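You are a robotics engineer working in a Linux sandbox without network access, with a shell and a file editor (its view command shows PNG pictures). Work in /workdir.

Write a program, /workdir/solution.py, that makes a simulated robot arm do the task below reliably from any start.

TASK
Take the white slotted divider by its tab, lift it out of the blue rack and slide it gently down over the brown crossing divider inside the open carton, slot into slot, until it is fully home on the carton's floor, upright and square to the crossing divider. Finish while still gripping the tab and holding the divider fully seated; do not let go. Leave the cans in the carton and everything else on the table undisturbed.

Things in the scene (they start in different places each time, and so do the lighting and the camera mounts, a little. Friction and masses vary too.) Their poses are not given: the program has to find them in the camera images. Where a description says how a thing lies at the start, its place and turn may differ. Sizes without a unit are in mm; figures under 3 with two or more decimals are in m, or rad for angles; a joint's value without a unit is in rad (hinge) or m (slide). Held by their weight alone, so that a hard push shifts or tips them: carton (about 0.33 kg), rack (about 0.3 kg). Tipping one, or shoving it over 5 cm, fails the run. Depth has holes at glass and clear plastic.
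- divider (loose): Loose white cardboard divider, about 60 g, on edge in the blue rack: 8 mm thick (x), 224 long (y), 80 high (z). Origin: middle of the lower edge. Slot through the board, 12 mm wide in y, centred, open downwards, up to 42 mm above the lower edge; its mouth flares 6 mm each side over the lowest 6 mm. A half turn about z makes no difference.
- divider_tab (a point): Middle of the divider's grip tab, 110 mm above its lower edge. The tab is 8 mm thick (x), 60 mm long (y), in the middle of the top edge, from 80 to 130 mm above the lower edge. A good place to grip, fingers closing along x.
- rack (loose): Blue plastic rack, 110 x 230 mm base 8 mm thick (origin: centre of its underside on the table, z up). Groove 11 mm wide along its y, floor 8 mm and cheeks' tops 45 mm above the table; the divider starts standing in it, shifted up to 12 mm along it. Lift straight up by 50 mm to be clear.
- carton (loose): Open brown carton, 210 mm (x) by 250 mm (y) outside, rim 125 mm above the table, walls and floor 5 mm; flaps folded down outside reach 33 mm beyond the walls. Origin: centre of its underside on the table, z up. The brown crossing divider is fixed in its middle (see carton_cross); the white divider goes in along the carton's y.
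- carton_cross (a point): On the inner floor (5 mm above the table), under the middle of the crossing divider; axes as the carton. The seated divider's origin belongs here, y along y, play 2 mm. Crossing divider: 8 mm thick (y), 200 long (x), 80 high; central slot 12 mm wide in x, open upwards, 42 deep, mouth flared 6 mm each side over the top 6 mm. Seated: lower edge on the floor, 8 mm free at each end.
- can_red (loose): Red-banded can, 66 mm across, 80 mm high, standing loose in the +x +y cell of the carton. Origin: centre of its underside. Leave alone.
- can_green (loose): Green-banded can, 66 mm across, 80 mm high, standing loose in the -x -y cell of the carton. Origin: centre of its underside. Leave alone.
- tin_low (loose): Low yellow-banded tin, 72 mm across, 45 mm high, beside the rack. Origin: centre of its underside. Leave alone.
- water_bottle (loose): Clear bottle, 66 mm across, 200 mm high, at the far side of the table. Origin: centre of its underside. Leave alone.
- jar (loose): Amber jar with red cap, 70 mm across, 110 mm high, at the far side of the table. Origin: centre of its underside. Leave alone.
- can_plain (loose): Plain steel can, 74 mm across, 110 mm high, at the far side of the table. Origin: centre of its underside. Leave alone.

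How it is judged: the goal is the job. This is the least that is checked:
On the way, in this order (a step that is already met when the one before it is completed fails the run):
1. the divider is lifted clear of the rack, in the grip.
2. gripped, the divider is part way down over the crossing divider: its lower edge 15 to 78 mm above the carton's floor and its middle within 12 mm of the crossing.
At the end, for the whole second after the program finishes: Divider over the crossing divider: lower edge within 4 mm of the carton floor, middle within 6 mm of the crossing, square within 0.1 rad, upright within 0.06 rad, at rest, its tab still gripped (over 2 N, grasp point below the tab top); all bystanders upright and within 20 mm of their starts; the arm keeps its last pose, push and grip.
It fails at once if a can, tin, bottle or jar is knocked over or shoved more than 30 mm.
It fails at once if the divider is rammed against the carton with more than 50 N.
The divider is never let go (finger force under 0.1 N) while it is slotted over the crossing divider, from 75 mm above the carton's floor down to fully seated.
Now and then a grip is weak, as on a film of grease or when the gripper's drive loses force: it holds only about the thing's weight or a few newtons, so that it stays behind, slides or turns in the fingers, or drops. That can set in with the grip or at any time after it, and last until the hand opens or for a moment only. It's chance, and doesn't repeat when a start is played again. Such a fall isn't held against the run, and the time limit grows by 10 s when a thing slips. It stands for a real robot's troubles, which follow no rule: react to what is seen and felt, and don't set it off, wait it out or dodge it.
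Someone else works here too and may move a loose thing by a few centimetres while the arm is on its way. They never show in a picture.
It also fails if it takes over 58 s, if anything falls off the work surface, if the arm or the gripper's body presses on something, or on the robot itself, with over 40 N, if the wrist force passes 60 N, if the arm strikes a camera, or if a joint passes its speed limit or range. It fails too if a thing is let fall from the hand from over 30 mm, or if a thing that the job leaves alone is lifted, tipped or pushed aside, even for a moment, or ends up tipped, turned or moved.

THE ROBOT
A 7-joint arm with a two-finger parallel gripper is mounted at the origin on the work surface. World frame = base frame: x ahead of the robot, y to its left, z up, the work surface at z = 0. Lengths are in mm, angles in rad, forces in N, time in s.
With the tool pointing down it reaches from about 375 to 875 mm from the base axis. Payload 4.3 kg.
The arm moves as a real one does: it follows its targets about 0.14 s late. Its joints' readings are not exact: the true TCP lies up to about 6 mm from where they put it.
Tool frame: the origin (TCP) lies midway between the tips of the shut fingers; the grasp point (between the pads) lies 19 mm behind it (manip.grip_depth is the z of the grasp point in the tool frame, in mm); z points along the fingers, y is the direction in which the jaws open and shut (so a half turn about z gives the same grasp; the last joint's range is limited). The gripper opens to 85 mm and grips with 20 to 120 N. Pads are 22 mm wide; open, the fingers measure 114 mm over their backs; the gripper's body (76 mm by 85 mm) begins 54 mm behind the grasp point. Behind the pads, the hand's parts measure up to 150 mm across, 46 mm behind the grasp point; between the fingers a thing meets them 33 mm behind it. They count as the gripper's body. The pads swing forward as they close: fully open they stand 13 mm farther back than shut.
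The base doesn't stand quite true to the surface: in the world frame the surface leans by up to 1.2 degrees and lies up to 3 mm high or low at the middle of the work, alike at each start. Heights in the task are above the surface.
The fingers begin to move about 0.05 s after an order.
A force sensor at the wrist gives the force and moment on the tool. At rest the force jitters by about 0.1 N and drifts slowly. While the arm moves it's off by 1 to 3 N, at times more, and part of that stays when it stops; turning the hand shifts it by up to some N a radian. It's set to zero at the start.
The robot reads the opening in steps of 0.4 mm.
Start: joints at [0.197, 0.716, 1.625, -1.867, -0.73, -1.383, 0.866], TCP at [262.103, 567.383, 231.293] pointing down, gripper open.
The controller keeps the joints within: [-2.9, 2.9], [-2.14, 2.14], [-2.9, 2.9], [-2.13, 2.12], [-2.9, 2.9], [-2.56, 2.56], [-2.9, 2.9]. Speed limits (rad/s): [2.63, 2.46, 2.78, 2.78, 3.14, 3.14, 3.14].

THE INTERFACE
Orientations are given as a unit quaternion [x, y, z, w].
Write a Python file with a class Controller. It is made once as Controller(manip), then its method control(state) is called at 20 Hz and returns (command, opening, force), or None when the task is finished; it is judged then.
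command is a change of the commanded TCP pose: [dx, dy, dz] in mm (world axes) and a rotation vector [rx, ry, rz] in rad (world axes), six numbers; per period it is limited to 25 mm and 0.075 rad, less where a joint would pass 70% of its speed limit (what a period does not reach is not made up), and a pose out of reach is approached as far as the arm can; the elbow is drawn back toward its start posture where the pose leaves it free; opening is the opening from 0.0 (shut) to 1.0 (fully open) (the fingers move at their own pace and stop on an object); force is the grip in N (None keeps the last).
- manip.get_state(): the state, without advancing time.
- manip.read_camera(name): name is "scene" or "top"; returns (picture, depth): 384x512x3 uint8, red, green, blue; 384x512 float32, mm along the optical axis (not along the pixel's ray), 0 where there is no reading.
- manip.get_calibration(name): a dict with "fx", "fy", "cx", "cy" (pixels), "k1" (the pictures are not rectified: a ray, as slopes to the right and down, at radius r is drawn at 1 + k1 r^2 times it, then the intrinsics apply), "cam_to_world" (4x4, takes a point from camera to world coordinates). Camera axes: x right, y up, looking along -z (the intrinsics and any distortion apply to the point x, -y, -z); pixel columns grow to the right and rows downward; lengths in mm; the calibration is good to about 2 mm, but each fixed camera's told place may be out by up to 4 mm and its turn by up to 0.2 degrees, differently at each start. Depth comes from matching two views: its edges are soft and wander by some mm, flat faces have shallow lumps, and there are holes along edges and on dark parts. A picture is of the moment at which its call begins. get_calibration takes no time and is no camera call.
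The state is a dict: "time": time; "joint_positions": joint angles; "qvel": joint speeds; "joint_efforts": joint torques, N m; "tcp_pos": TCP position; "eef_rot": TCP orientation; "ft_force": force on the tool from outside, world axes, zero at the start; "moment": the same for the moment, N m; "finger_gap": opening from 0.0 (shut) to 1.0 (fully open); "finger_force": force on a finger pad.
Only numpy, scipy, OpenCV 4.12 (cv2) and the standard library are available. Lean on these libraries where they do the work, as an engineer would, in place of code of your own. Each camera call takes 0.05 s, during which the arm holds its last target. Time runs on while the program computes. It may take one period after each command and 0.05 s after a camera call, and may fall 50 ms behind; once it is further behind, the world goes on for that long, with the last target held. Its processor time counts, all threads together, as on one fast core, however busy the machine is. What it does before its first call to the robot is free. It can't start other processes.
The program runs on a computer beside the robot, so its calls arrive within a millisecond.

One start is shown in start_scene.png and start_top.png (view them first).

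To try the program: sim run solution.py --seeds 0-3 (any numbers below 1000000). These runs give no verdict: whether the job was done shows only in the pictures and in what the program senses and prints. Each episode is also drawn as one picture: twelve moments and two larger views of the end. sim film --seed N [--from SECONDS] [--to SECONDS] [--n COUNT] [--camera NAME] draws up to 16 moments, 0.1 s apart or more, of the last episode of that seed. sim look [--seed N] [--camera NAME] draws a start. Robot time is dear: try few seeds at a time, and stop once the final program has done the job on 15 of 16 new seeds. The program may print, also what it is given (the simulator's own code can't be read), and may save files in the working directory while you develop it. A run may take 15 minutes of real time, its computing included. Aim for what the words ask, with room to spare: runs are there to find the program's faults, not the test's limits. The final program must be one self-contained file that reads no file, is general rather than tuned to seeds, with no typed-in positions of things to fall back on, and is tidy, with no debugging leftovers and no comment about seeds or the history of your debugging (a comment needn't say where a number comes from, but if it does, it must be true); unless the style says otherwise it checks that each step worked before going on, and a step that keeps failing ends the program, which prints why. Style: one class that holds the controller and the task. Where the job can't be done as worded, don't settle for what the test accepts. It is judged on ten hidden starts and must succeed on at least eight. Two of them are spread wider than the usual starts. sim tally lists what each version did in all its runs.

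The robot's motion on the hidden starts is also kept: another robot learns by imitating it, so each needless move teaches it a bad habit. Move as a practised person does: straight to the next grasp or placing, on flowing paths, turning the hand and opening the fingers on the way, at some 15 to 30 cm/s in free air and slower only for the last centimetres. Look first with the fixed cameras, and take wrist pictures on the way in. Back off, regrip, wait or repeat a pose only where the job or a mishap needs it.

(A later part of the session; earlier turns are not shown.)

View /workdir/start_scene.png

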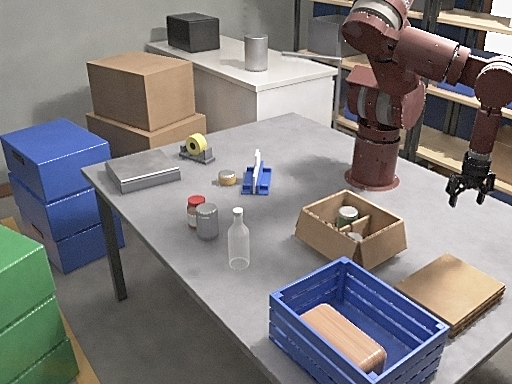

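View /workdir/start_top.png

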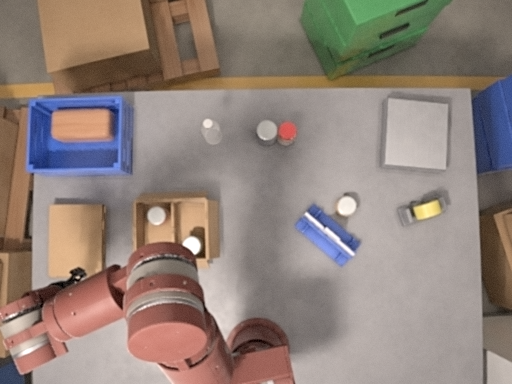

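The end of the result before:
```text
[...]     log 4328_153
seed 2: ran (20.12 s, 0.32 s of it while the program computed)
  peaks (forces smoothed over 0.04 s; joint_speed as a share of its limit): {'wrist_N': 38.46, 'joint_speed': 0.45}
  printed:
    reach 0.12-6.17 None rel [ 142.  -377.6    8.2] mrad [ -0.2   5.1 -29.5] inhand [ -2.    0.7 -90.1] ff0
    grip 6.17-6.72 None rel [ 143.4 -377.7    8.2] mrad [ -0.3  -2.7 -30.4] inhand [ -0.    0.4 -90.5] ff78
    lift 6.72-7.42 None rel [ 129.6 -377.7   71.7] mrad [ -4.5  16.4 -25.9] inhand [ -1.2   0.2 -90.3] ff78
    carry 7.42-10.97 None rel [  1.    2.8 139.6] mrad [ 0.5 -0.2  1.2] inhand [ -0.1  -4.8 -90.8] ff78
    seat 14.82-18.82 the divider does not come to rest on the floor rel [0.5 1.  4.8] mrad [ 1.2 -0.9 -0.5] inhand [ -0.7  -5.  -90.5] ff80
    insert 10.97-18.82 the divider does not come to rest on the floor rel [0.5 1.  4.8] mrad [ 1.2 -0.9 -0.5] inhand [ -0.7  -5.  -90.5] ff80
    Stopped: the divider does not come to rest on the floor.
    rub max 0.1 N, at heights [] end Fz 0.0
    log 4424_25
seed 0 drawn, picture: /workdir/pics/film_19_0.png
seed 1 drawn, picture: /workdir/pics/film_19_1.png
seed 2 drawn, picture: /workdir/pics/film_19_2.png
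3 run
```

```bash
cd /workdir; cat > tr.py <<'E'
import pickle,sys,numpy as np
np.set_printoptions(suppress=True,linewidth=220,precision=2,floatmode='fixed')
r=pickle.load(open('d/log_%s.pkl'%sys.argv[1],'rb')); a,b=map(float,sys.argv[2:4]); k=int(sys.argv[4]) if len(sys.argv)>4 else 1
L=r['L']
for i,l in enumerate(L):
    st=l['st']
    if a<=st['time']<=b and i%k==0 and i:
        v=(st['tcp_pos']-L[i-1]['st']['tcp_pos'])/(st['time']-L[i-1]['st']['time'])
        print('%.2f %-6s h%.1f'%(st['time'],l['phase'],l['h']),st['tcp_pos'],l['target'][:3]-st['tcp_pos'],'v%.0f'%np.linalg.norm(v),'F',st['ft_force'],'M',st['moment'],'%.3f %.1f'%(st['finger_gap'],st['finger_force']))
E
python3 tr.py 4477_249 15.3 18; echo; python3 tr.py 4477_249 0 15.3 2
```

View /workdir/pics/film_19_0.png

```text
15.30 insert h8.1 [485.93 300.40 101.92] [-1.09 -1.65 -1.72] v9 F [-0.08  0.07 -0.69] M [-0.03  0.01 -0.16] 0.079 79.5
15.35 insert h7.7 [485.89 300.40 101.49] [-1.05 -1.65 -1.69] v9 F [-0.28 -0.07 -0.88] M [-0.01  0.04 -0.00] 0.079 79.4
15.40 insert h7.2 [485.88 300.38 101.06] [-1.04 -1.62 -1.66] v9 F [-0.58  0.02 -0.57] M [-0.01  0.04  0.16] 0.079 79.4
15.45 insert h6.8 [485.83 300.37 100.60] [-0.99 -1.61 -1.60] v9 F [-0.21  0.23 -0.37] M [0.01 0.01 0.15] 0.079 79.5
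15.50 insert h6.4 [485.83 300.40 100.19] [-0.99 -1.64 -1.59] v8 F [ 0.03 -0.22 -0.58] M [-0.01 -0.01 -0.01] 0.079 79.4
15.55 insert h6.0 [485.86 300.43  99.82] [-1.02 -1.67 -1.62] v7 F [ 0.01 -0.37 -0.80] M [-0.03 -0.01 -0.17] 0.079 79.4
15.60 insert h5.6 [485.81 300.40  99.40] [-0.97 -1.64 -1.60] v9 F [ 0.07 -0.20 -0.45] M [-0.04  0.01 -0.15] 0.079 79.4
15.65 insert h5.2 [485.82 300.44  99.01] [-0.99 -1.68 -1.61] v8 F [ 0.02 -0.18 -0.95] M [-0.01  0.02  0.03] 0.079 79.4
15.70 insert h4.8 [485.83 300.44  98.61] [-0.99 -1.69 -1.61] v8 F [-0.39  0.20 -0.67] M [0.01 0.03 0.18] 0.079 79.5
15.75 insert h4.4 [485.82 300.47  98.22] [-0.98 -1.71 -1.62] v8 F [ 0.12  0.01 -0.54] M [ 0.03 -0.01  0.13] 0.079 79.4
15.80 insert h4.0 [485.85 300.41  97.82] [-1.01 -1.67 -1.51] v8 F [-0.06  0.36  1.83] M [-0.21  0.06  0.03] 0.079 79.1
15.85 seat   h3.7 [486.00 300.40  97.57] [-1.17 -1.65 -0.15] v6 F [-2.66 -3.35 38.14] M [-0.85  0.70 -0.01] 0.079 84.2
15.90 seat   h3.7 [486.20 300.31  97.50] [-1.36 -1.57  0.01] v4 F [-6.04 -5.38 53.56] M [-1.04  1.56 -0.02] 0.079 86.4
15.95 seat   h3.7 [486.27 300.35  97.52] [-1.32 -1.49  0.17] v2 F [-7.32 -7.61 53.21] M [-1.46  1.77 -0.02] 0.079 86.3
16.00 seat   h3.7 [486.30 300.35  97.53] [-1.31 -1.44  0.26] v1 F [-7.26 -7.68 53.18] M [-1.44  1.78 -0.01] 0.079 86.3
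16.05 seat   h3.7 [486.29 300.36  97.52] [-1.29 -1.43  0.38] v0 F [-7.43 -7.67 53.21] M [-1.43  1.78 -0.02] 0.079 86.3
16.10 seat   h3.7 [486.30 300.32  97.53] [-1.30 -1.39  0.49] v1 F [-7.15 -7.59 53.34] M [-1.43  1.77 -0.02] 0.079 86.3
16.15 seat   h3.7 [486.28 300.36  97.53] [-1.27 -1.43  0.61] v1 F [-7.33 -7.67 53.15] M [-1.43  1.78 -0.01] 0.079 86.3
16.20 seat   h3.7 [486.28 300.35  97.53] [-1.28 -1.42  0.74] v0 F [-7.28 -7.66 53.15] M [-1.43  1.77 -0.01] 0.079 86.3
16.25 seat   h3.7 [486.26 300.34  97.50] [-1.25 -1.41  0.90] v1 F [-7.27 -7.62 53.18] M [-1.42  1.77 -0.01] 0.079 86.3
16.30 seat   h3.7 [486.29 300.32  97.52] [-1.28 -1.38  1.01] v1 F [-7.23 -7.69 53.18] M [-1.43  1.78 -0.01] 0.079 86.3
16.35 seat   h3.7 [486.32 300.31  97.54] [-1.30 -1.37  1.12] v1 F [-7.26 -7.29 50.68] M [-1.37  1.78 -0.01] 0.079 86.1
16.40 seat   h3.7 [486.30 300.32  97.57] [-1.28 -1.38  1.22] v1 F [-7.08 -6.13 37.16] M [-1.18  1.72 -0.01] 0.079 84.1
16.45 seat   h3.8 [486.22 300.29  97.60] [-1.20 -1.35  1.32] v2 F [-4.34 -0.73 28.78] M [-0.27  1.17 -0.02] 0.079 82.8
16.50 seat   h3.8 [486.13 300.30  97.63] [-1.13 -1.36  1.42] v2 F [-2.24  2.58 22.89] M [ 0.25  0.78 -0.06] 0.079 82.0
16.55 seat   h3.8 [486.00 300.32  97.65] [-1.00 -1.38  1.54] v3 F [-0.69  2.77 16.37] M [ 0.20  0.32 -0.08] 0.079 81.1
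16.60 seat   h3.8 [485.70 300.40  97.67] [-0.72 -1.46  1.63] v6 F [1.69 3.91 9.96] M [ 0.37 -0.28 -0.08] 0.079 80.1
16.65 seat   h3.9 [485.50 300.36  97.77] [-0.55 -1.42  1.63] v5 F [1.33 2.73 5.73] M [ 0.19 -0.25 -0.00] 0.079 79.6
16.70 seat   h4.0 [485.24 300.21  97.80] [-0.32 -1.28  1.66] v6 F [1.35 2.78 4.24] M [ 0.25 -0.33  0.07] 0.079 79.4
16.75 seat   h4.1 [484.97 300.11  97.91] [-0.08 -1.20  1.58] v6 F [0.81 1.08 1.34] M [ 0.01 -0.24  0.07] 0.079 79.0
16.80 seat   h4.2 [484.52 299.95  98.02] [ 0.33 -1.06  1.48] v10 F [ 0.14  0.30 -0.54] M [-0.02 -0.02  0.02] 0.079 78.8
16.85 seat   h4.4 [483.92 299.83  98.21] [ 0.87 -0.95  1.28] v13 F [-0.11  0.13 -0.64] M [-0.02  0.03  0.01] 0.079 78.7
16.90 seat   h4.7 [483.55 299.75  98.58] [ 1.20 -0.88  0.90] v11 F [ 0.16  0.10 -0.72] M [-0.00  0.01 -0.01] 0.079 78.7
16.95 seat   h5.2 [483.49 299.68  99.04] [ 1.24 -0.83  0.43] v10 F [-0.21 -0.06 -0.85] M [-0.02  0.03  0.02] 0.079 78.7
17.00 seat   h5.7 [483.73 299.54  99.54] [ 1.03 -0.72 -0.07] v11 F [-0.19 -0.05 -0.65] M [-0.01  0.01 -0.01] 0.079 78.7
17.05 seat   h6.1 [484.06 299.21  99.93] [ 0.72 -0.42 -0.49] v12 F [-0.01 -0.07 -0.45] M [-0.00  0.01  0.01] 0.079 78.7
17.10 seat   h6.3 [484.36 298.84 100.16] [ 0.44 -0.06 -0.76] v11 F [ 0.09  0.27 -0.42] M [-0.00  0.01  0.01] 0.079 78.7
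17.15 seat   h6.4 [484.61 298.43 100.27] [ 0.20  0.33 -0.92] v10 F [-0.36  0.20 -0.50] M [-0.01  0.02 -0.00] 0.079 78.7
17.20 seat   h6.5 [484.75 298.14 100.28] [ 0.07  0.61 -0.96] v6 F [-0.09 -0.11 -0.85] M [-0.01  0.01  0.00] 0.079 78.7
17.25 seat   h6.5 [484.77 298.10 100.32] [ 0.05  0.64 -1.05] v1 F [-0.41  0.12 -0.75] M [-0.01  0.01 -0.01] 0.079 78.7
17.30 seat   h6.6 [484.88 298.19 100.40] [-0.05  0.54 -1.18] v3 F [-0.38  0.04 -0.82] M [-0.00  0.01 -0.00] 0.079 78.7
17.35 seat   h6.6 [484.84 298.32 100.44] [-0.00  0.41 -1.27] v3 F [-0.19  0.05 -0.90] M [-0.01  0.01  0.01] 0.079 78.7
17.40 seat   h6.6 [484.81 298.40 100.46] [ 0.02  0.32 -1.34] v2 F [-0.40  0.04 -0.70] M [-0.02  0.01  0.00] 0.079 78.7
17.45 seat   h6.7 [484.83 298.47 100.50] [ 0.01  0.25 -1.42] v2 F [-0.26  0.04 -0.73] M [-0.00  0.01 -0.00] 0.079 78.7
17.50 seat   h6.7 [484.83 298.47 100.50] [-0.00  0.25 -1.46] v0 F [-0.30 -0.03 -0.79] M [-0.01  0.01 -0.01] 0.079 78.7
17.55 seat   h6.7 [484.80 298.47 100.48] [ 0.03  0.25 -1.49] v1 F [-0.14  0.03 -0.87] M [-0.02 -0.00 -0.00] 0.079 78.7
17.60 seat   h6.7 [484.80 298.48 100.48] [ 0.03  0.24 -1.55] v0 F [-0.23 -0.11 -0.88] M [-0.02  0.02  0.01] 0.079 78.7
17.65 seat   h6.6 [484.80 298.45 100.47] [ 0.03  0.27 -1.59] v1 F [-0.24 -0.07 -0.89] M [-0.01  0.01  0.00] 0.079 78.7
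17.70 seat   h6.6 [484.81 298.42 100.47] [ 0.03  0.30 -1.64] v1 F [-0.17  0.01 -0.84] M [-0.01  0.01 -0.00] 0.079 78.7
17.75 seat   h6.6 [484.81 298.43 100.47] [ 0.02  0.29 -1.69] v0 F [-0.22  0.01 -0.88] M [-0.01  0.01  0.00] 0.079 78.7
17.80 seat   h6.7 [484.84 298.45 100.50] [-0.00  0.27 -1.76] v1 F [-0.24  0.16 -0.80] M [-0.01  0.00  0.00] 0.079 78.7
17.85 seat   h6.7 [484.81 298.43 100.48] [ 0.02  0.28 -1.79] v1 F [-0.28  0.06 -1.01] M [-0.02  0.01  0.00] 0.079 78.7
17.90 seat   h6.7 [484.81 298.44 100.49] [ 0.02  0.27 -1.85] v0 F [-0.27  0.04 -0.73] M [-0.02  0.01  0.00] 0.079 78.7
17.95 seat   h6.7 [484.81 298.49 100.48] [ 0.02  0.22 -1.89] v1 F [-0.25  0.16 -0.74] M [-0.02  0.01  0.00] 0.079 78.7
18.00 seat   h6.5 [484.72 298.48 100.35] [ 0.11  0.24 -1.82] v3 F [-0.26  0.20 -0.73] M [-0.01  0.00  0.00] 0.079 78.7

0.50 reach  h8.0 [262.17 567.16 231.17] [ 15.26 -10.20 -12.66] v1 F [-0.35  0.01  0.03] M [ 0.00  0.03 -0.01] 0.934 0.0
0.60 reach  h8.0 [267.12 565.50 229.35] [ 25.45 -18.96 -14.51] v86 F [-1.64  0.55  0.56] M [ 0.04  0.06 -0.00] 0.776 0.0
0.75 reach  h8.0 [283.75 554.11 219.49] [ 40.06 -31.46  -8.40] v155 F [-2.34 -0.45  0.40] M [ 0.03  0.07 -0.00] 0.553 0.0
0.85 reach  h8.0 [300.17 541.89 214.88] [ 43.31 -36.40  -4.80] v242 F [-1.10 -0.46  0.03] M [ 0.04  0.08 -0.00] 0.549 0.0
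0.95 reach  h8.0 [324.44 524.63 212.04] [ 37.95 -37.03  -2.48] v307 F [-0.99 -0.60 -1.02] M [ 0.01 -0.00  0.01] 0.549 0.0
1.05 reach  h8.0 [347.50 504.82 210.21] [ 33.64 -36.64  -0.94] v303 F [-0.34  0.30  0.31] M [-0.02 -0.01 -0.00] 0.549 0.0
1.20 reach  h8.0 [374.19 479.26 209.21] [ 33.60 -41.45  -0.21] v201 F [ 0.08  1.18 -0.47] M [ 0.01  0.02 -0.00] 0.549 0.0
1.30 reach  h8.0 [390.72 462.14 209.38] [ 33.47 -45.63  -0.42] v265 F [-2.60  0.69 -0.31] M [0.04 0.06 0.01] 0.549 0.0
1.40 reach  h8.0 [411.23 438.41 209.48] [ 28.27 -43.70  -0.53] v319 F [-0.58  1.58 -0.52] M [-0.01  0.01  0.00] 0.549 0.0
1.50 reach  h8.0 [430.40 414.57 209.28] [ 23.56 -42.67  -0.34] v300 F [-0.14  1.01 -0.03] M [-0.00  0.01  0.00] 0.549 0.0
1.65 reach  h8.0 [452.45 384.52 209.12] [ 21.47 -47.85  -0.20] v206 F [-0.62  0.97  0.86] M [0.01 0.03 0.01] 0.549 0.0
1.75 reach  h8.0 [465.29 364.31 209.24] [ 20.33 -51.94  -0.33] v265 F [-1.21  1.86 -0.28] M [0.06 0.05 0.00] 0.549 0.0
1.85 reach  h8.0 [480.21 336.48 209.18] [ 15.95 -48.67  -0.26] v323 F [ 0.13 -0.25 -0.54] M [-0.01  0.02  0.01] 0.549 0.0
1.95 reach  h8.0 [493.36 308.45 208.69] [ 12.19 -45.95   0.22] v303 F [ 0.85 -0.15 -0.54] M [-0.01 -0.00 -0.00] 0.549 0.0
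2.10 reach  h8.0 [507.07 274.14 207.96] [ 10.56 -50.28   0.90] v204 F [-1.04  0.39  0.64] M [ 0.01  0.04 -0.01] 0.549 0.0
2.20 reach  h8.0 [514.90 251.47 207.98] [  9.01 -53.88   0.87] v267 F [-2.15  0.60  0.24] M [0.07 0.04 0.00] 0.549 0.0
2.30 reach  h8.0 [523.76 221.09 208.07] [  5.15 -49.98   0.78] v323 F [-0.60  1.05  0.89] M [-0.01  0.01 -0.00] 0.549 0.0
2.40 reach  h8.0 [530.93 191.61 207.95] [  1.68 -47.25   0.90] v296 F [-0.52 -0.31 -0.79] M [-0.03  0.01 -0.01] 0.549 0.0
2.55 reach  h8.0 [537.23 155.82 207.76] [ -1.24 -51.81   0.89] v201 F [-0.91  0.21 -0.01] M [-0.01  0.03 -0.00] 0.549 0.0
2.65 reach  h8.0 [540.05 135.18 208.04] [ -3.59 -57.72   0.57] v216 F [-0.29  0.62  0.38] M [ 0.03  0.01 -0.00] 0.549 0.0
2.75 reach  h8.0 [541.41 109.20 207.17] [ -5.40 -56.45   1.37] v281 F [ 0.12  1.99 -1.27] M [0.02 0.02 0.00] 0.549 0.0
2.85 reach  h8.0 [541.70  74.39 206.69] [ -7.97 -48.35   1.87] v362 F [-0.12 -1.25  0.59] M [-0.04  0.01  0.01] 0.549 0.0
3.00 reach  h8.0 [541.24  31.40 210.33] [-13.31 -45.43  -1.78] v220 F [-1.40 -1.92  0.79] M [-0.04  0.02 -0.01] 0.549 0.0
3.10 reach  h8.0 [539.39  12.24 210.38] [-17.34 -52.62  -1.83] v206 F [0.44 2.65 0.73] M [ 0.10 -0.01 -0.00] 0.549 0.0
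3.20 reach  h8.0 [533.66 -17.72 208.72] [-18.35 -47.34  -0.98] v334 F [-1.02 -0.54 -0.34] M [ 0.00  0.02 -0.00] 0.549 0.0
3.30 reach  h8.0 [526.66 -49.94 208.51] [-18.48 -36.35  -5.76] v315 F [-0.57 -1.37 -0.17] M [-0.06  0.02 -0.00] 0.549 0.0
3.45 reach  h8.0 [517.96 -82.53 206.72] [-19.79 -29.69 -14.41] v183 F [-1.23 -0.27  1.23] M [-0.03  0.05  0.00] 0.549 0.0
3.55 reach  h8.0 [512.74 -99.88 201.21] [-20.12 -24.55 -16.59] v204 F [ 0.19 -0.17 -0.38] M [ 0.04 -0.00  0.01] 0.549 0.0
3.65 reach  h8.0 [ 503.75 -121.34  191.97] [-15.61 -12.31 -14.60] v256 F [-1.52 -0.72 -0.76] M [-0.05  0.03  0.00] 0.549 0.0
3.80 reach  h8.0 [ 493.53 -141.24  182.21] [-10.34  -1.97 -14.42] v97 F [-0.91 -0.92  0.36] M [-0.04  0.06 -0.00] 0.549 0.0
3.90 reach  h8.0 [ 492.54 -145.26  176.78] [-10.90  -1.43 -13.63] v75 F [-0.22  0.18 -0.34] M [ 0.02 -0.00  0.00] 0.549 0.0
4.00 reach  h8.0 [ 488.86 -151.92  169.40] [ -8.13   3.18 -11.80] v112 F [-1.47  0.31 -0.22] M [-0.02  0.02 -0.00] 0.549 0.0
4.10 reach  h8.0 [ 485.12 -156.48  163.07] [ -5.02   6.62 -17.35] v74 F [-0.87 -0.77  0.20] M [-0.04  0.05  0.00] 0.549 0.0
4.25 reach  h8.0 [ 484.07 -156.46  153.19] [ -4.43   5.83 -25.97] v70 F [-0.84 -0.63  0.94] M [-0.02  0.03  0.00] 0.549 0.0
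4.35 reach  h8.0 [ 485.05 -156.08  142.36] [ -5.37   5.28 -24.67] v127 F [-0.32 -0.27 -0.01] M [0.01 0.00 0.00] 0.549 0.0
4.45 reach  h8.0 [ 483.21 -157.62  127.18] [ -3.69   6.93 -16.92] v157 F [-0.22  0.37 -0.95] M [-0.02  0.02 -0.00] 0.549 0.0
4.55 reach  h8.0 [ 480.39 -157.39  114.54] [-1.01  6.84 -9.52] v117 F [-0.40  0.60 -0.99] M [-0.02  0.03  0.00] 0.549 0.0
4.65 reach  h8.0 [ 480.76 -155.49  106.58] [-1.44  5.00 -4.82] v72 F [-0.50  0.06 -0.46] M [-0.00  0.03  0.00] 0.549 0.0
4.75 reach  h8.0 [ 482.03 -154.66  101.89] [-2.73  4.19 -1.95] v43 F [-0.86 -0.37  0.28] M [-0.00  0.01  0.00] 0.549 0.0
4.85 reach  h8.0 [ 482.23 -155.10   98.93] [-2.94  4.63  0.08] v28 F [-0.65 -0.32 -0.17] M [-0.01  0.02  0.00] 0.549 0.0
4.95 reach  h8.0 [ 481.81 -155.71   96.91] [-2.45  5.09  1.60] v19 F [-0.56  0.11 -0.11] M [-0.01  0.01 -0.00] 0.549 0.0
5.05 reach  h8.0 [ 481.50 -155.74   95.67] [-2.10  5.01  2.57] v10 F [-0.87 -0.11 -0.01] M [-0.02  0.02  0.01] 0.549 0.0
5.15 reach  h8.0 [ 481.54 -155.37   95.11] [-1.95  4.24  2.76] v6 F [-1.12 -0.10 -0.20] M [-0.00  0.01  0.00] 0.549 0.0
5.25 reach  h8.0 [ 481.50 -155.12   94.92] [-1.80  3.78  2.74] v3 F [-0.89 -0.41  0.23] M [-0.02  0.02  0.01] 0.549 0.0
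5.35 reach  h8.0 [ 481.25 -154.93   94.81] [-1.79  4.09  3.17] v4 F [-0.70  0.11  0.41] M [-0.01  0.02  0.00] 0.549 0.0
5.45 reach  h8.0 [ 480.64 -154.17   94.61] [-1.28  3.55  3.52] v14 F [-0.87 -0.16  0.28] M [-0.01  0.02 -0.00] 0.549 0.0
5.55 reach  h8.0 [ 479.94 -152.90   94.33] [-0.62  2.38  3.87] v13 F [-0.74  0.06  0.41] M [-0.00  0.01  0.01] 0.549 0.0
5.65 reach  h8.0 [ 479.84 -152.41   94.44] [-0.48  1.65  3.22] v4 F [-0.94  0.05  0.10] M [-0.02  0.03  0.00] 0.549 0.0
5.75 reach  h8.0 [ 480.06 -152.34   95.06] [-0.67  1.58  2.62] v7 F [-0.61 -0.24  0.03] M [-0.02  0.01 -0.00] 0.549 0.0
5.85 reach  h8.0 [ 480.34 -152.27   95.99] [-0.93  1.54  1.84] v10 F [-0.68 -0.06 -0.15] M [-0.01  0.01  0.00] 0.549 0.0
5.95 reach  h8.0 [ 480.67 -152.00   96.89] [-1.30  1.38  1.15] v9 F [-0.39 -0.12  0.09] M [-0.03  0.02  0.00] 0.549 0.0
6.05 reach  h8.0 [ 480.88 -151.63   97.50] [-1.44  1.03  0.62] v6 F [-0.76  0.02  0.05] M [-0.01  0.01  0.00] 0.549 0.0
6.15 grip   h8.0 [ 480.76 -151.44   97.73] [-1.24  0.79  0.36] v3 F [-0.69  0.07 -0.05] M [-0.02  0.01 -0.00] 0.549 0.0
6.25 grip   h8.0 [ 480.52 -151.32   97.76] [-1.01  0.68  0.33] v2 F [-0.82  0.01 -0.20] M [-0.02  0.02 -0.00] 0.404 0.0
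6.35 grip   h8.0 [ 480.35 -151.19   97.71] [-0.88  0.57  0.39] v2 F [-0.71  0.09 -0.10] M [-0.01  0.01 -0.00] 0.246 0.0
6.45 grip   h8.0 [ 480.24 -151.13   97.71] [-0.79  0.51  0.40] v1 F [-0.72  0.11 -0.09] M [-0.01  0.01  0.01] 0.172 0.0
6.55 grip   h8.0 [ 479.92 -151.13   97.72] [-0.48  0.53  0.39] v5 F [ 0.81 -0.04 -0.29] M [ 0.02 -0.41  0.01] 0.112 3.9
6.65 lift   h8.0 [ 479.52 -151.25   97.79] [-0.08  0.64  2.07] v5 F [-0.76 -0.15 -0.93] M [-0.01  0.01  0.03] 0.079 77.8
6.75 lift   h8.1 [ 479.34 -151.16   97.94] [ 0.10  0.56 10.05] v4 F [-0.29 -0.13 -0.83] M [-0.03 -0.02 -0.19] 0.079 78.7
6.85 lift   h10.3 [ 476.63 -150.94  100.09] [ 2.81  0.34 17.71] v46 F [ 0.78 -0.31 -0.88] M [-0.02 -0.13  0.03] 0.079 78.7
6.95 lift   h16.7 [ 472.82 -149.44  106.44] [ 6.31 -1.12 22.66] v84 F [-0.39 -0.06 -1.11] M [-0.02 -0.18  0.01] 0.079 78.7
7.10 lift   h29.9 [ 469.73 -147.77  119.72] [ 9.08 -2.65 33.31] v84 F [ 0.83  0.60 -0.93] M [ 0.03 -0.31 -0.02] 0.079 78.6
7.20 lift   h41.9 [ 467.05 -148.63  131.69] [11.26 -1.74 40.74] v144 F [-0.96 -0.04 -1.89] M [ 0.00 -0.14  0.01] 0.079 78.6
7.35 carry  h72.5 [ 470.15 -149.34  162.13] [ 8.18 -0.12 38.37] v215 F [ 0.03 -0.03  0.69] M [-0.00  0.00  0.00] 0.079 78.7
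7.45 carry  h90.1 [ 473.11 -150.29  179.73] [ 7.06  4.78 35.30] v172 F [-0.60  0.89 -1.20] M [-0.03 -0.05  0.01] 0.079 78.7
7.55 carry  h109.5 [ 471.40 -148.71  199.18] [13.28 13.16 27.05] v203 F [-0.68 -0.00 -1.02] M [-0.03  0.06  0.01] 0.079 78.7
7.70 carry  h133.4 [ 478.87 -144.17  223.07] [18.39 37.18 15.52] v136 F [-0.91 -0.40 -0.95] M [-0.07 -0.01  0.01] 0.079 78.7
7.80 carry  h142.3 [ 484.12 -133.69  232.05] [21.42 50.20 10.94] v175 F [-0.96 -0.73 -0.61] M [-0.13  0.06  0.01] 0.079 78.7
7.95 carry  h153.1 [499.28 -98.40 243.07] [17.05 51.67  3.98] v280 F [-0.43  1.11  0.30] M [ 0.05 -0.04 -0.00] 0.079 78.7
8.05 carry  h156.7 [506.86 -76.52 246.86] [15.11 55.33  1.19] v233 F [-0.96 -0.52 -1.82] M [-0.11  0.01  0.00] 0.079 78.7
8.15 carry  h159.1 [513.63 -47.84 250.05] [12.73 52.85 -1.51] v315 F [-1.94 -1.22 -0.87] M [-0.03  0.01 -0.00] 0.079 78.7
8.30 carry  h161.2 [523.74  -7.28 252.54] [ 7.46 52.49 -3.26] v229 F [ 0.70 -0.25 -0.54] M [ 0.02 -0.02 -0.00] 0.079 78.7
8.40 carry  h161.0 [526.79  15.82 252.56] [ 5.64 56.36 -3.17] v251 F [-0.30 -1.52  0.41] M [-0.09  0.01  0.00] 0.079 78.7
8.55 carry  h160.8 [531.50  60.61 253.00] [ 0.45 51.53 -3.34] v303 F [ 0.45  0.62 -1.07] M [ 0.10 -0.02  0.01] 0.079 78.7
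8.65 carry  h160.6 [532.07  83.13 252.96] [-2.42 55.91 -3.26] v216 F [-0.21 -2.99 -1.97] M [-0.08 -0.01  0.01] 0.079 78.7
8.75 carry  h160.4 [531.50 110.34 253.06] [-5.46 54.86 -3.27] v295 F [ 1.34 -0.19 -0.25] M [-0.04 -0.02  0.00] 0.079 78.7
8.90 carry  h160.1 [528.20 152.13 253.19] [-9.63 52.03 -3.46] v235 F [ 0.01 -0.47 -1.02] M [ 0.02 -0.02  0.01] 0.079 78.7
9.00 carry  h159.7 [524.39 174.96 253.07] [-11.65  50.98  -3.32] v247 F [-0.17 -1.91  0.08] M [-0.07 -0.02 -0.00] 0.079 78.7
9.15 carry  h159.6 [516.15 216.56 253.07] [-11.92  36.15  -5.57] v281 F [ 0.28  1.38 -0.21] M [ 0.12 -0.00 -0.00] 0.079 78.7
9.25 carry  h158.8 [511.12 234.48 252.54] [-11.95  31.67  -8.13] v170 F [-0.10 -0.41 -0.62] M [-0.03 -0.01 -0.01] 0.079 78.7
9.35 carry  h157.4 [506.65 252.22 251.32] [-11.67  24.24  -9.95] v189 F [ 0.25  0.03 -0.90] M [ 0.01 -0.01 -0.01] 0.079 78.7
9.55 carry  h154.5 [499.87 277.44 248.28] [-11.16  13.06 -12.26] v93 F [-0.07  0.44 -0.88] M [0.04 0.00 0.00] 0.079 78.7
9.75 carry  h148.7 [496.11 289.28 242.46] [-9.95  6.49 -9.62] v82 F [-0.09 -0.32 -0.81] M [-0.00 -0.01  0.01] 0.079 78.7
9.95 carry  h143.4 [490.76 300.33 237.37] [-5.49 -3.44 -6.06] v52 F [-0.51  0.49 -0.94] M [ 0.01  0.02 -0.00] 0.079 78.7
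10.15 carry  h141.7 [488.68 304.23 235.54] [-3.40 -6.95 -4.55] v21 F [-0.12  0.57 -1.02] M [-0.00  0.01 -0.01] 0.079 78.7
10.35 carry  h141.1 [488.86 304.39 234.99] [-3.32 -6.92 -4.00] v8 F [-0.15 -0.24 -0.92] M [-0.00  0.01 -0.00] 0.079 78.6
10.55 carry  h140.4 [489.47 302.41 234.17] [-3.84 -4.89 -3.25] v11 F [-0.05  0.12 -0.59] M [-0.01  0.01 -0.00] 0.079 78.6
10.75 carry  h139.6 [489.10 301.66 233.41] [-3.46 -4.19 -2.53] v4 F [-0.34  0.04 -0.50] M [ 0.00  0.01 -0.00] 0.079 78.6
10.95 carry  h139.1 [488.71 301.43 232.97] [-3.06 -3.94 -2.09] v3 F [-0.08  0.12 -0.64] M [-0.01  0.01  0.00] 0.079 78.6
11.15 carry  h138.8 [488.45 301.12 232.66] [-2.73 -3.50 -1.72] v2 F [-0.29  0.14 -0.95] M [ 0.00  0.01 -0.00] 0.079 78.6
11.35 carry  h138.5 [488.24 300.92 232.39] [-2.68 -3.30 -1.48] v3 F [-0.36  0.13 -0.77] M [-0.00  0.01  0.01] 0.079 78.6
11.55 carry  h138.1 [487.43 300.03 231.96] [-1.77 -2.34 -1.06] v6 F [-0.16  0.23 -0.78] M [-0.02  0.01 -0.00] 0.079 78.6
11.70 insert h138.6 [487.57 299.96 232.41] [ -2.56  -1.34 -11.82] v3 F [-0.27 -0.09 -0.46] M [-0.02  0.01 -0.00] 0.079 78.6
11.85 insert h134.3 [489.20 300.09 228.16] [ -4.32  -1.33 -17.41] v41 F [-0.19 -0.22 -0.08] M [ 0.01 -0.03  0.01] 0.079 78.6
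11.95 insert h127.4 [487.80 299.25 221.34] [ -2.92  -0.50 -17.03] v77 F [ 0.71 -0.65 -0.60] M [-0.03  0.03 -0.01] 0.079 78.6
12.10 insert h114.5 [486.06 300.00 208.39] [ -1.34  -1.29 -13.29] v81 F [-0.22  0.03 -1.22] M [-0.01  0.01  0.01] 0.079 78.6
12.25 insert h104.1 [485.90 300.21 197.87] [ -1.11  -1.50 -10.22] v69 F [-0.01  0.84 -0.92] M [ 0.01  0.00 -0.01] 0.079 78.6
12.35 insert h99.0 [485.36 300.08 192.86] [-0.54 -1.35 -9.49] v47 F [-0.04  0.34 -0.79] M [-0.01  0.02  0.00] 0.079 78.6
12.50 insert h92.4 [485.73 300.70 186.22] [-0.89 -1.95 -8.25] v40 F [-0.14  0.57 -0.77] M [-0.00  0.01 -0.00] 0.079 78.6
12.60 insert h88.4 [485.88 300.66 182.24] [-1.04 -1.91 -7.78] v41 F [ 0.04  0.63 -0.32] M [-0.01  0.01 -0.00] 0.079 78.6
12.70 insert h84.1 [486.13 300.47 177.91] [-1.29 -1.72 -6.94] v44 F [-0.26 -0.38 -0.66] M [-0.00  0.01  0.01] 0.079 78.6
12.80 insert h80.1 [485.80 300.18 173.95] [-0.96 -1.43 -6.48] v39 F [-0.40  0.30 -0.70] M [-0.01  0.01 -0.01] 0.079 78.6
12.90 insert h76.6 [485.77 300.37 170.47] [-0.93 -1.61 -6.50] v34 F [-0.30  0.12 -0.84] M [-0.01  0.01  0.01] 0.079 78.6
13.00 insert h73.3 [485.97 300.50 167.12] [-1.13 -1.75 -6.65] v34 F [-0.04 -0.32 -0.57] M [-0.01  0.01 -0.01] 0.079 78.6
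13.10 insert h69.8 [485.96 300.41 163.62] [-1.12 -1.65 -6.65] v36 F [-0.01  0.50 -0.88] M [-0.01  0.01  0.00] 0.079 78.6
13.20 insert h66.2 [485.92 300.38 160.05] [-1.08 -1.62 -6.59] v35 F [-0.28  0.12 -0.33] M [-0.01  0.02 -0.00] 0.079 78.6
13.30 insert h62.6 [485.85 300.40 156.48] [-1.01 -1.64 -6.51] v35 F [ 0.15 -0.12 -1.04] M [-0.00  0.02 -0.00] 0.079 78.6
13.40 insert h59.1 [485.81 300.38 152.95] [-0.97 -1.62 -6.49] v36 F [-0.14  0.14 -0.70] M [0.00 0.03 0.00] 0.079 78.6
13.50 insert h55.6 [485.84 300.42 149.47] [-1.00 -1.66 -6.50] v36 F [-0.45  0.33 -0.73] M [-0.00  0.01  0.00] 0.079 78.6
13.60 insert h52.2 [485.88 300.39 146.01] [-1.04 -1.64 -6.54] v35 F [-0.25  0.14 -0.99] M [-0.02  0.01 -0.00] 0.079 78.6
13.70 insert h48.7 [485.86 300.42 142.50] [-1.02 -1.66 -6.53] v35 F [-0.16  0.00 -0.77] M [-0.01  0.01  0.00] 0.079 78.6
13.80 insert h45.2 [485.86 300.43 139.00] [-1.02 -1.68 -6.53] v35 F [-0.49 -0.43 -0.20] M [-0.00  0.01 -0.00] 0.079 78.6
13.90 insert h41.7 [485.83 300.43 135.50] [-0.99 -1.67 -6.53] v35 F [-0.62 -0.10 -0.47] M [-0.00  0.02  0.01] 0.079 78.6
14.00 insert h38.2 [485.85 300.39 131.99] [-1.02 -1.63 -6.52] v35 F [-0.36  0.37 -0.12] M [-0.01  0.01  0.03] 0.079 78.6
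14.10 insert h34.7 [485.86 300.41 128.50] [-1.02 -1.65 -6.53] v34 F [-0.23  0.16  0.16] M [-0.07  0.01 -0.19] 0.079 79.5
14.20 insert h31.1 [485.85 300.36 124.97] [-1.01 -1.61 -6.51] v35 F [-0.47  0.22 -0.66] M [-0.03  0.05  0.07] 0.079 79.4
14.30 insert h27.7 [485.88 300.39 121.49] [-1.04 -1.64 -6.52] v35 F [-0.22  0.22 -0.42] M [-0.01  0.03  0.11] 0.079 79.4
14.40 insert h24.1 [485.84 300.40 117.97] [-1.00 -1.64 -6.41] v35 F [ 0.35 -0.58 -0.68] M [-0.04  0.00 -0.19] 0.079 79.5
14.50 insert h20.7 [485.83 300.44 114.49] [-0.99 -1.68 -5.71] v35 F [-0.32  0.55 -0.42] M [0.00 0.04 0.10] 0.079 79.4
14.60 insert h17.3 [485.76 300.37 111.17] [-0.92 -1.62 -4.47] v33 F [-0.17  0.22 -0.70] M [-0.00 -0.00  0.09] 0.079 79.4
14.70 insert h14.6 [485.69 300.32 108.44] [-0.85 -1.56 -3.21] v25 F [ 0.15  0.15 -0.86] M [-0.02 -0.01 -0.19] 0.079 79.5
14.80 insert h12.7 [485.65 300.39 106.48] [-0.81 -1.63 -2.28] v18 F [-0.54  0.13 -0.61] M [0.01 0.04 0.12] 0.079 79.4
14.90 insert h11.4 [485.78 300.48 105.25] [-0.94 -1.72 -1.85] v11 F [-0.28 -0.21 -0.85] M [ 0.00 -0.01  0.05] 0.079 79.4
15.00 insert h10.5 [485.89 300.47 104.36] [-1.05 -1.71 -1.76] v9 F [-0.16 -0.01 -0.71] M [-0.03  0.02 -0.18] 0.079 79.5
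15.10 insert h9.8 [485.97 300.41 103.62] [-1.14 -1.66 -1.82] v8 F [-0.62  0.42 -0.43] M [-0.01  0.05  0.15] 0.079 79.4
15.20 insert h9.0 [485.99 300.42 102.81] [-1.15 -1.66 -1.82] v9 F [-0.13 -0.21 -0.69] M [-0.01 -0.01  0.02] 0.079 79.4
15.30 insert h8.1 [485.93 300.40 101.92] [-1.09 -1.65 -1.72] v9 F [-0.08  0.07 -0.69] M [-0.03  0.01 -0.16] 0.079 79.5
```

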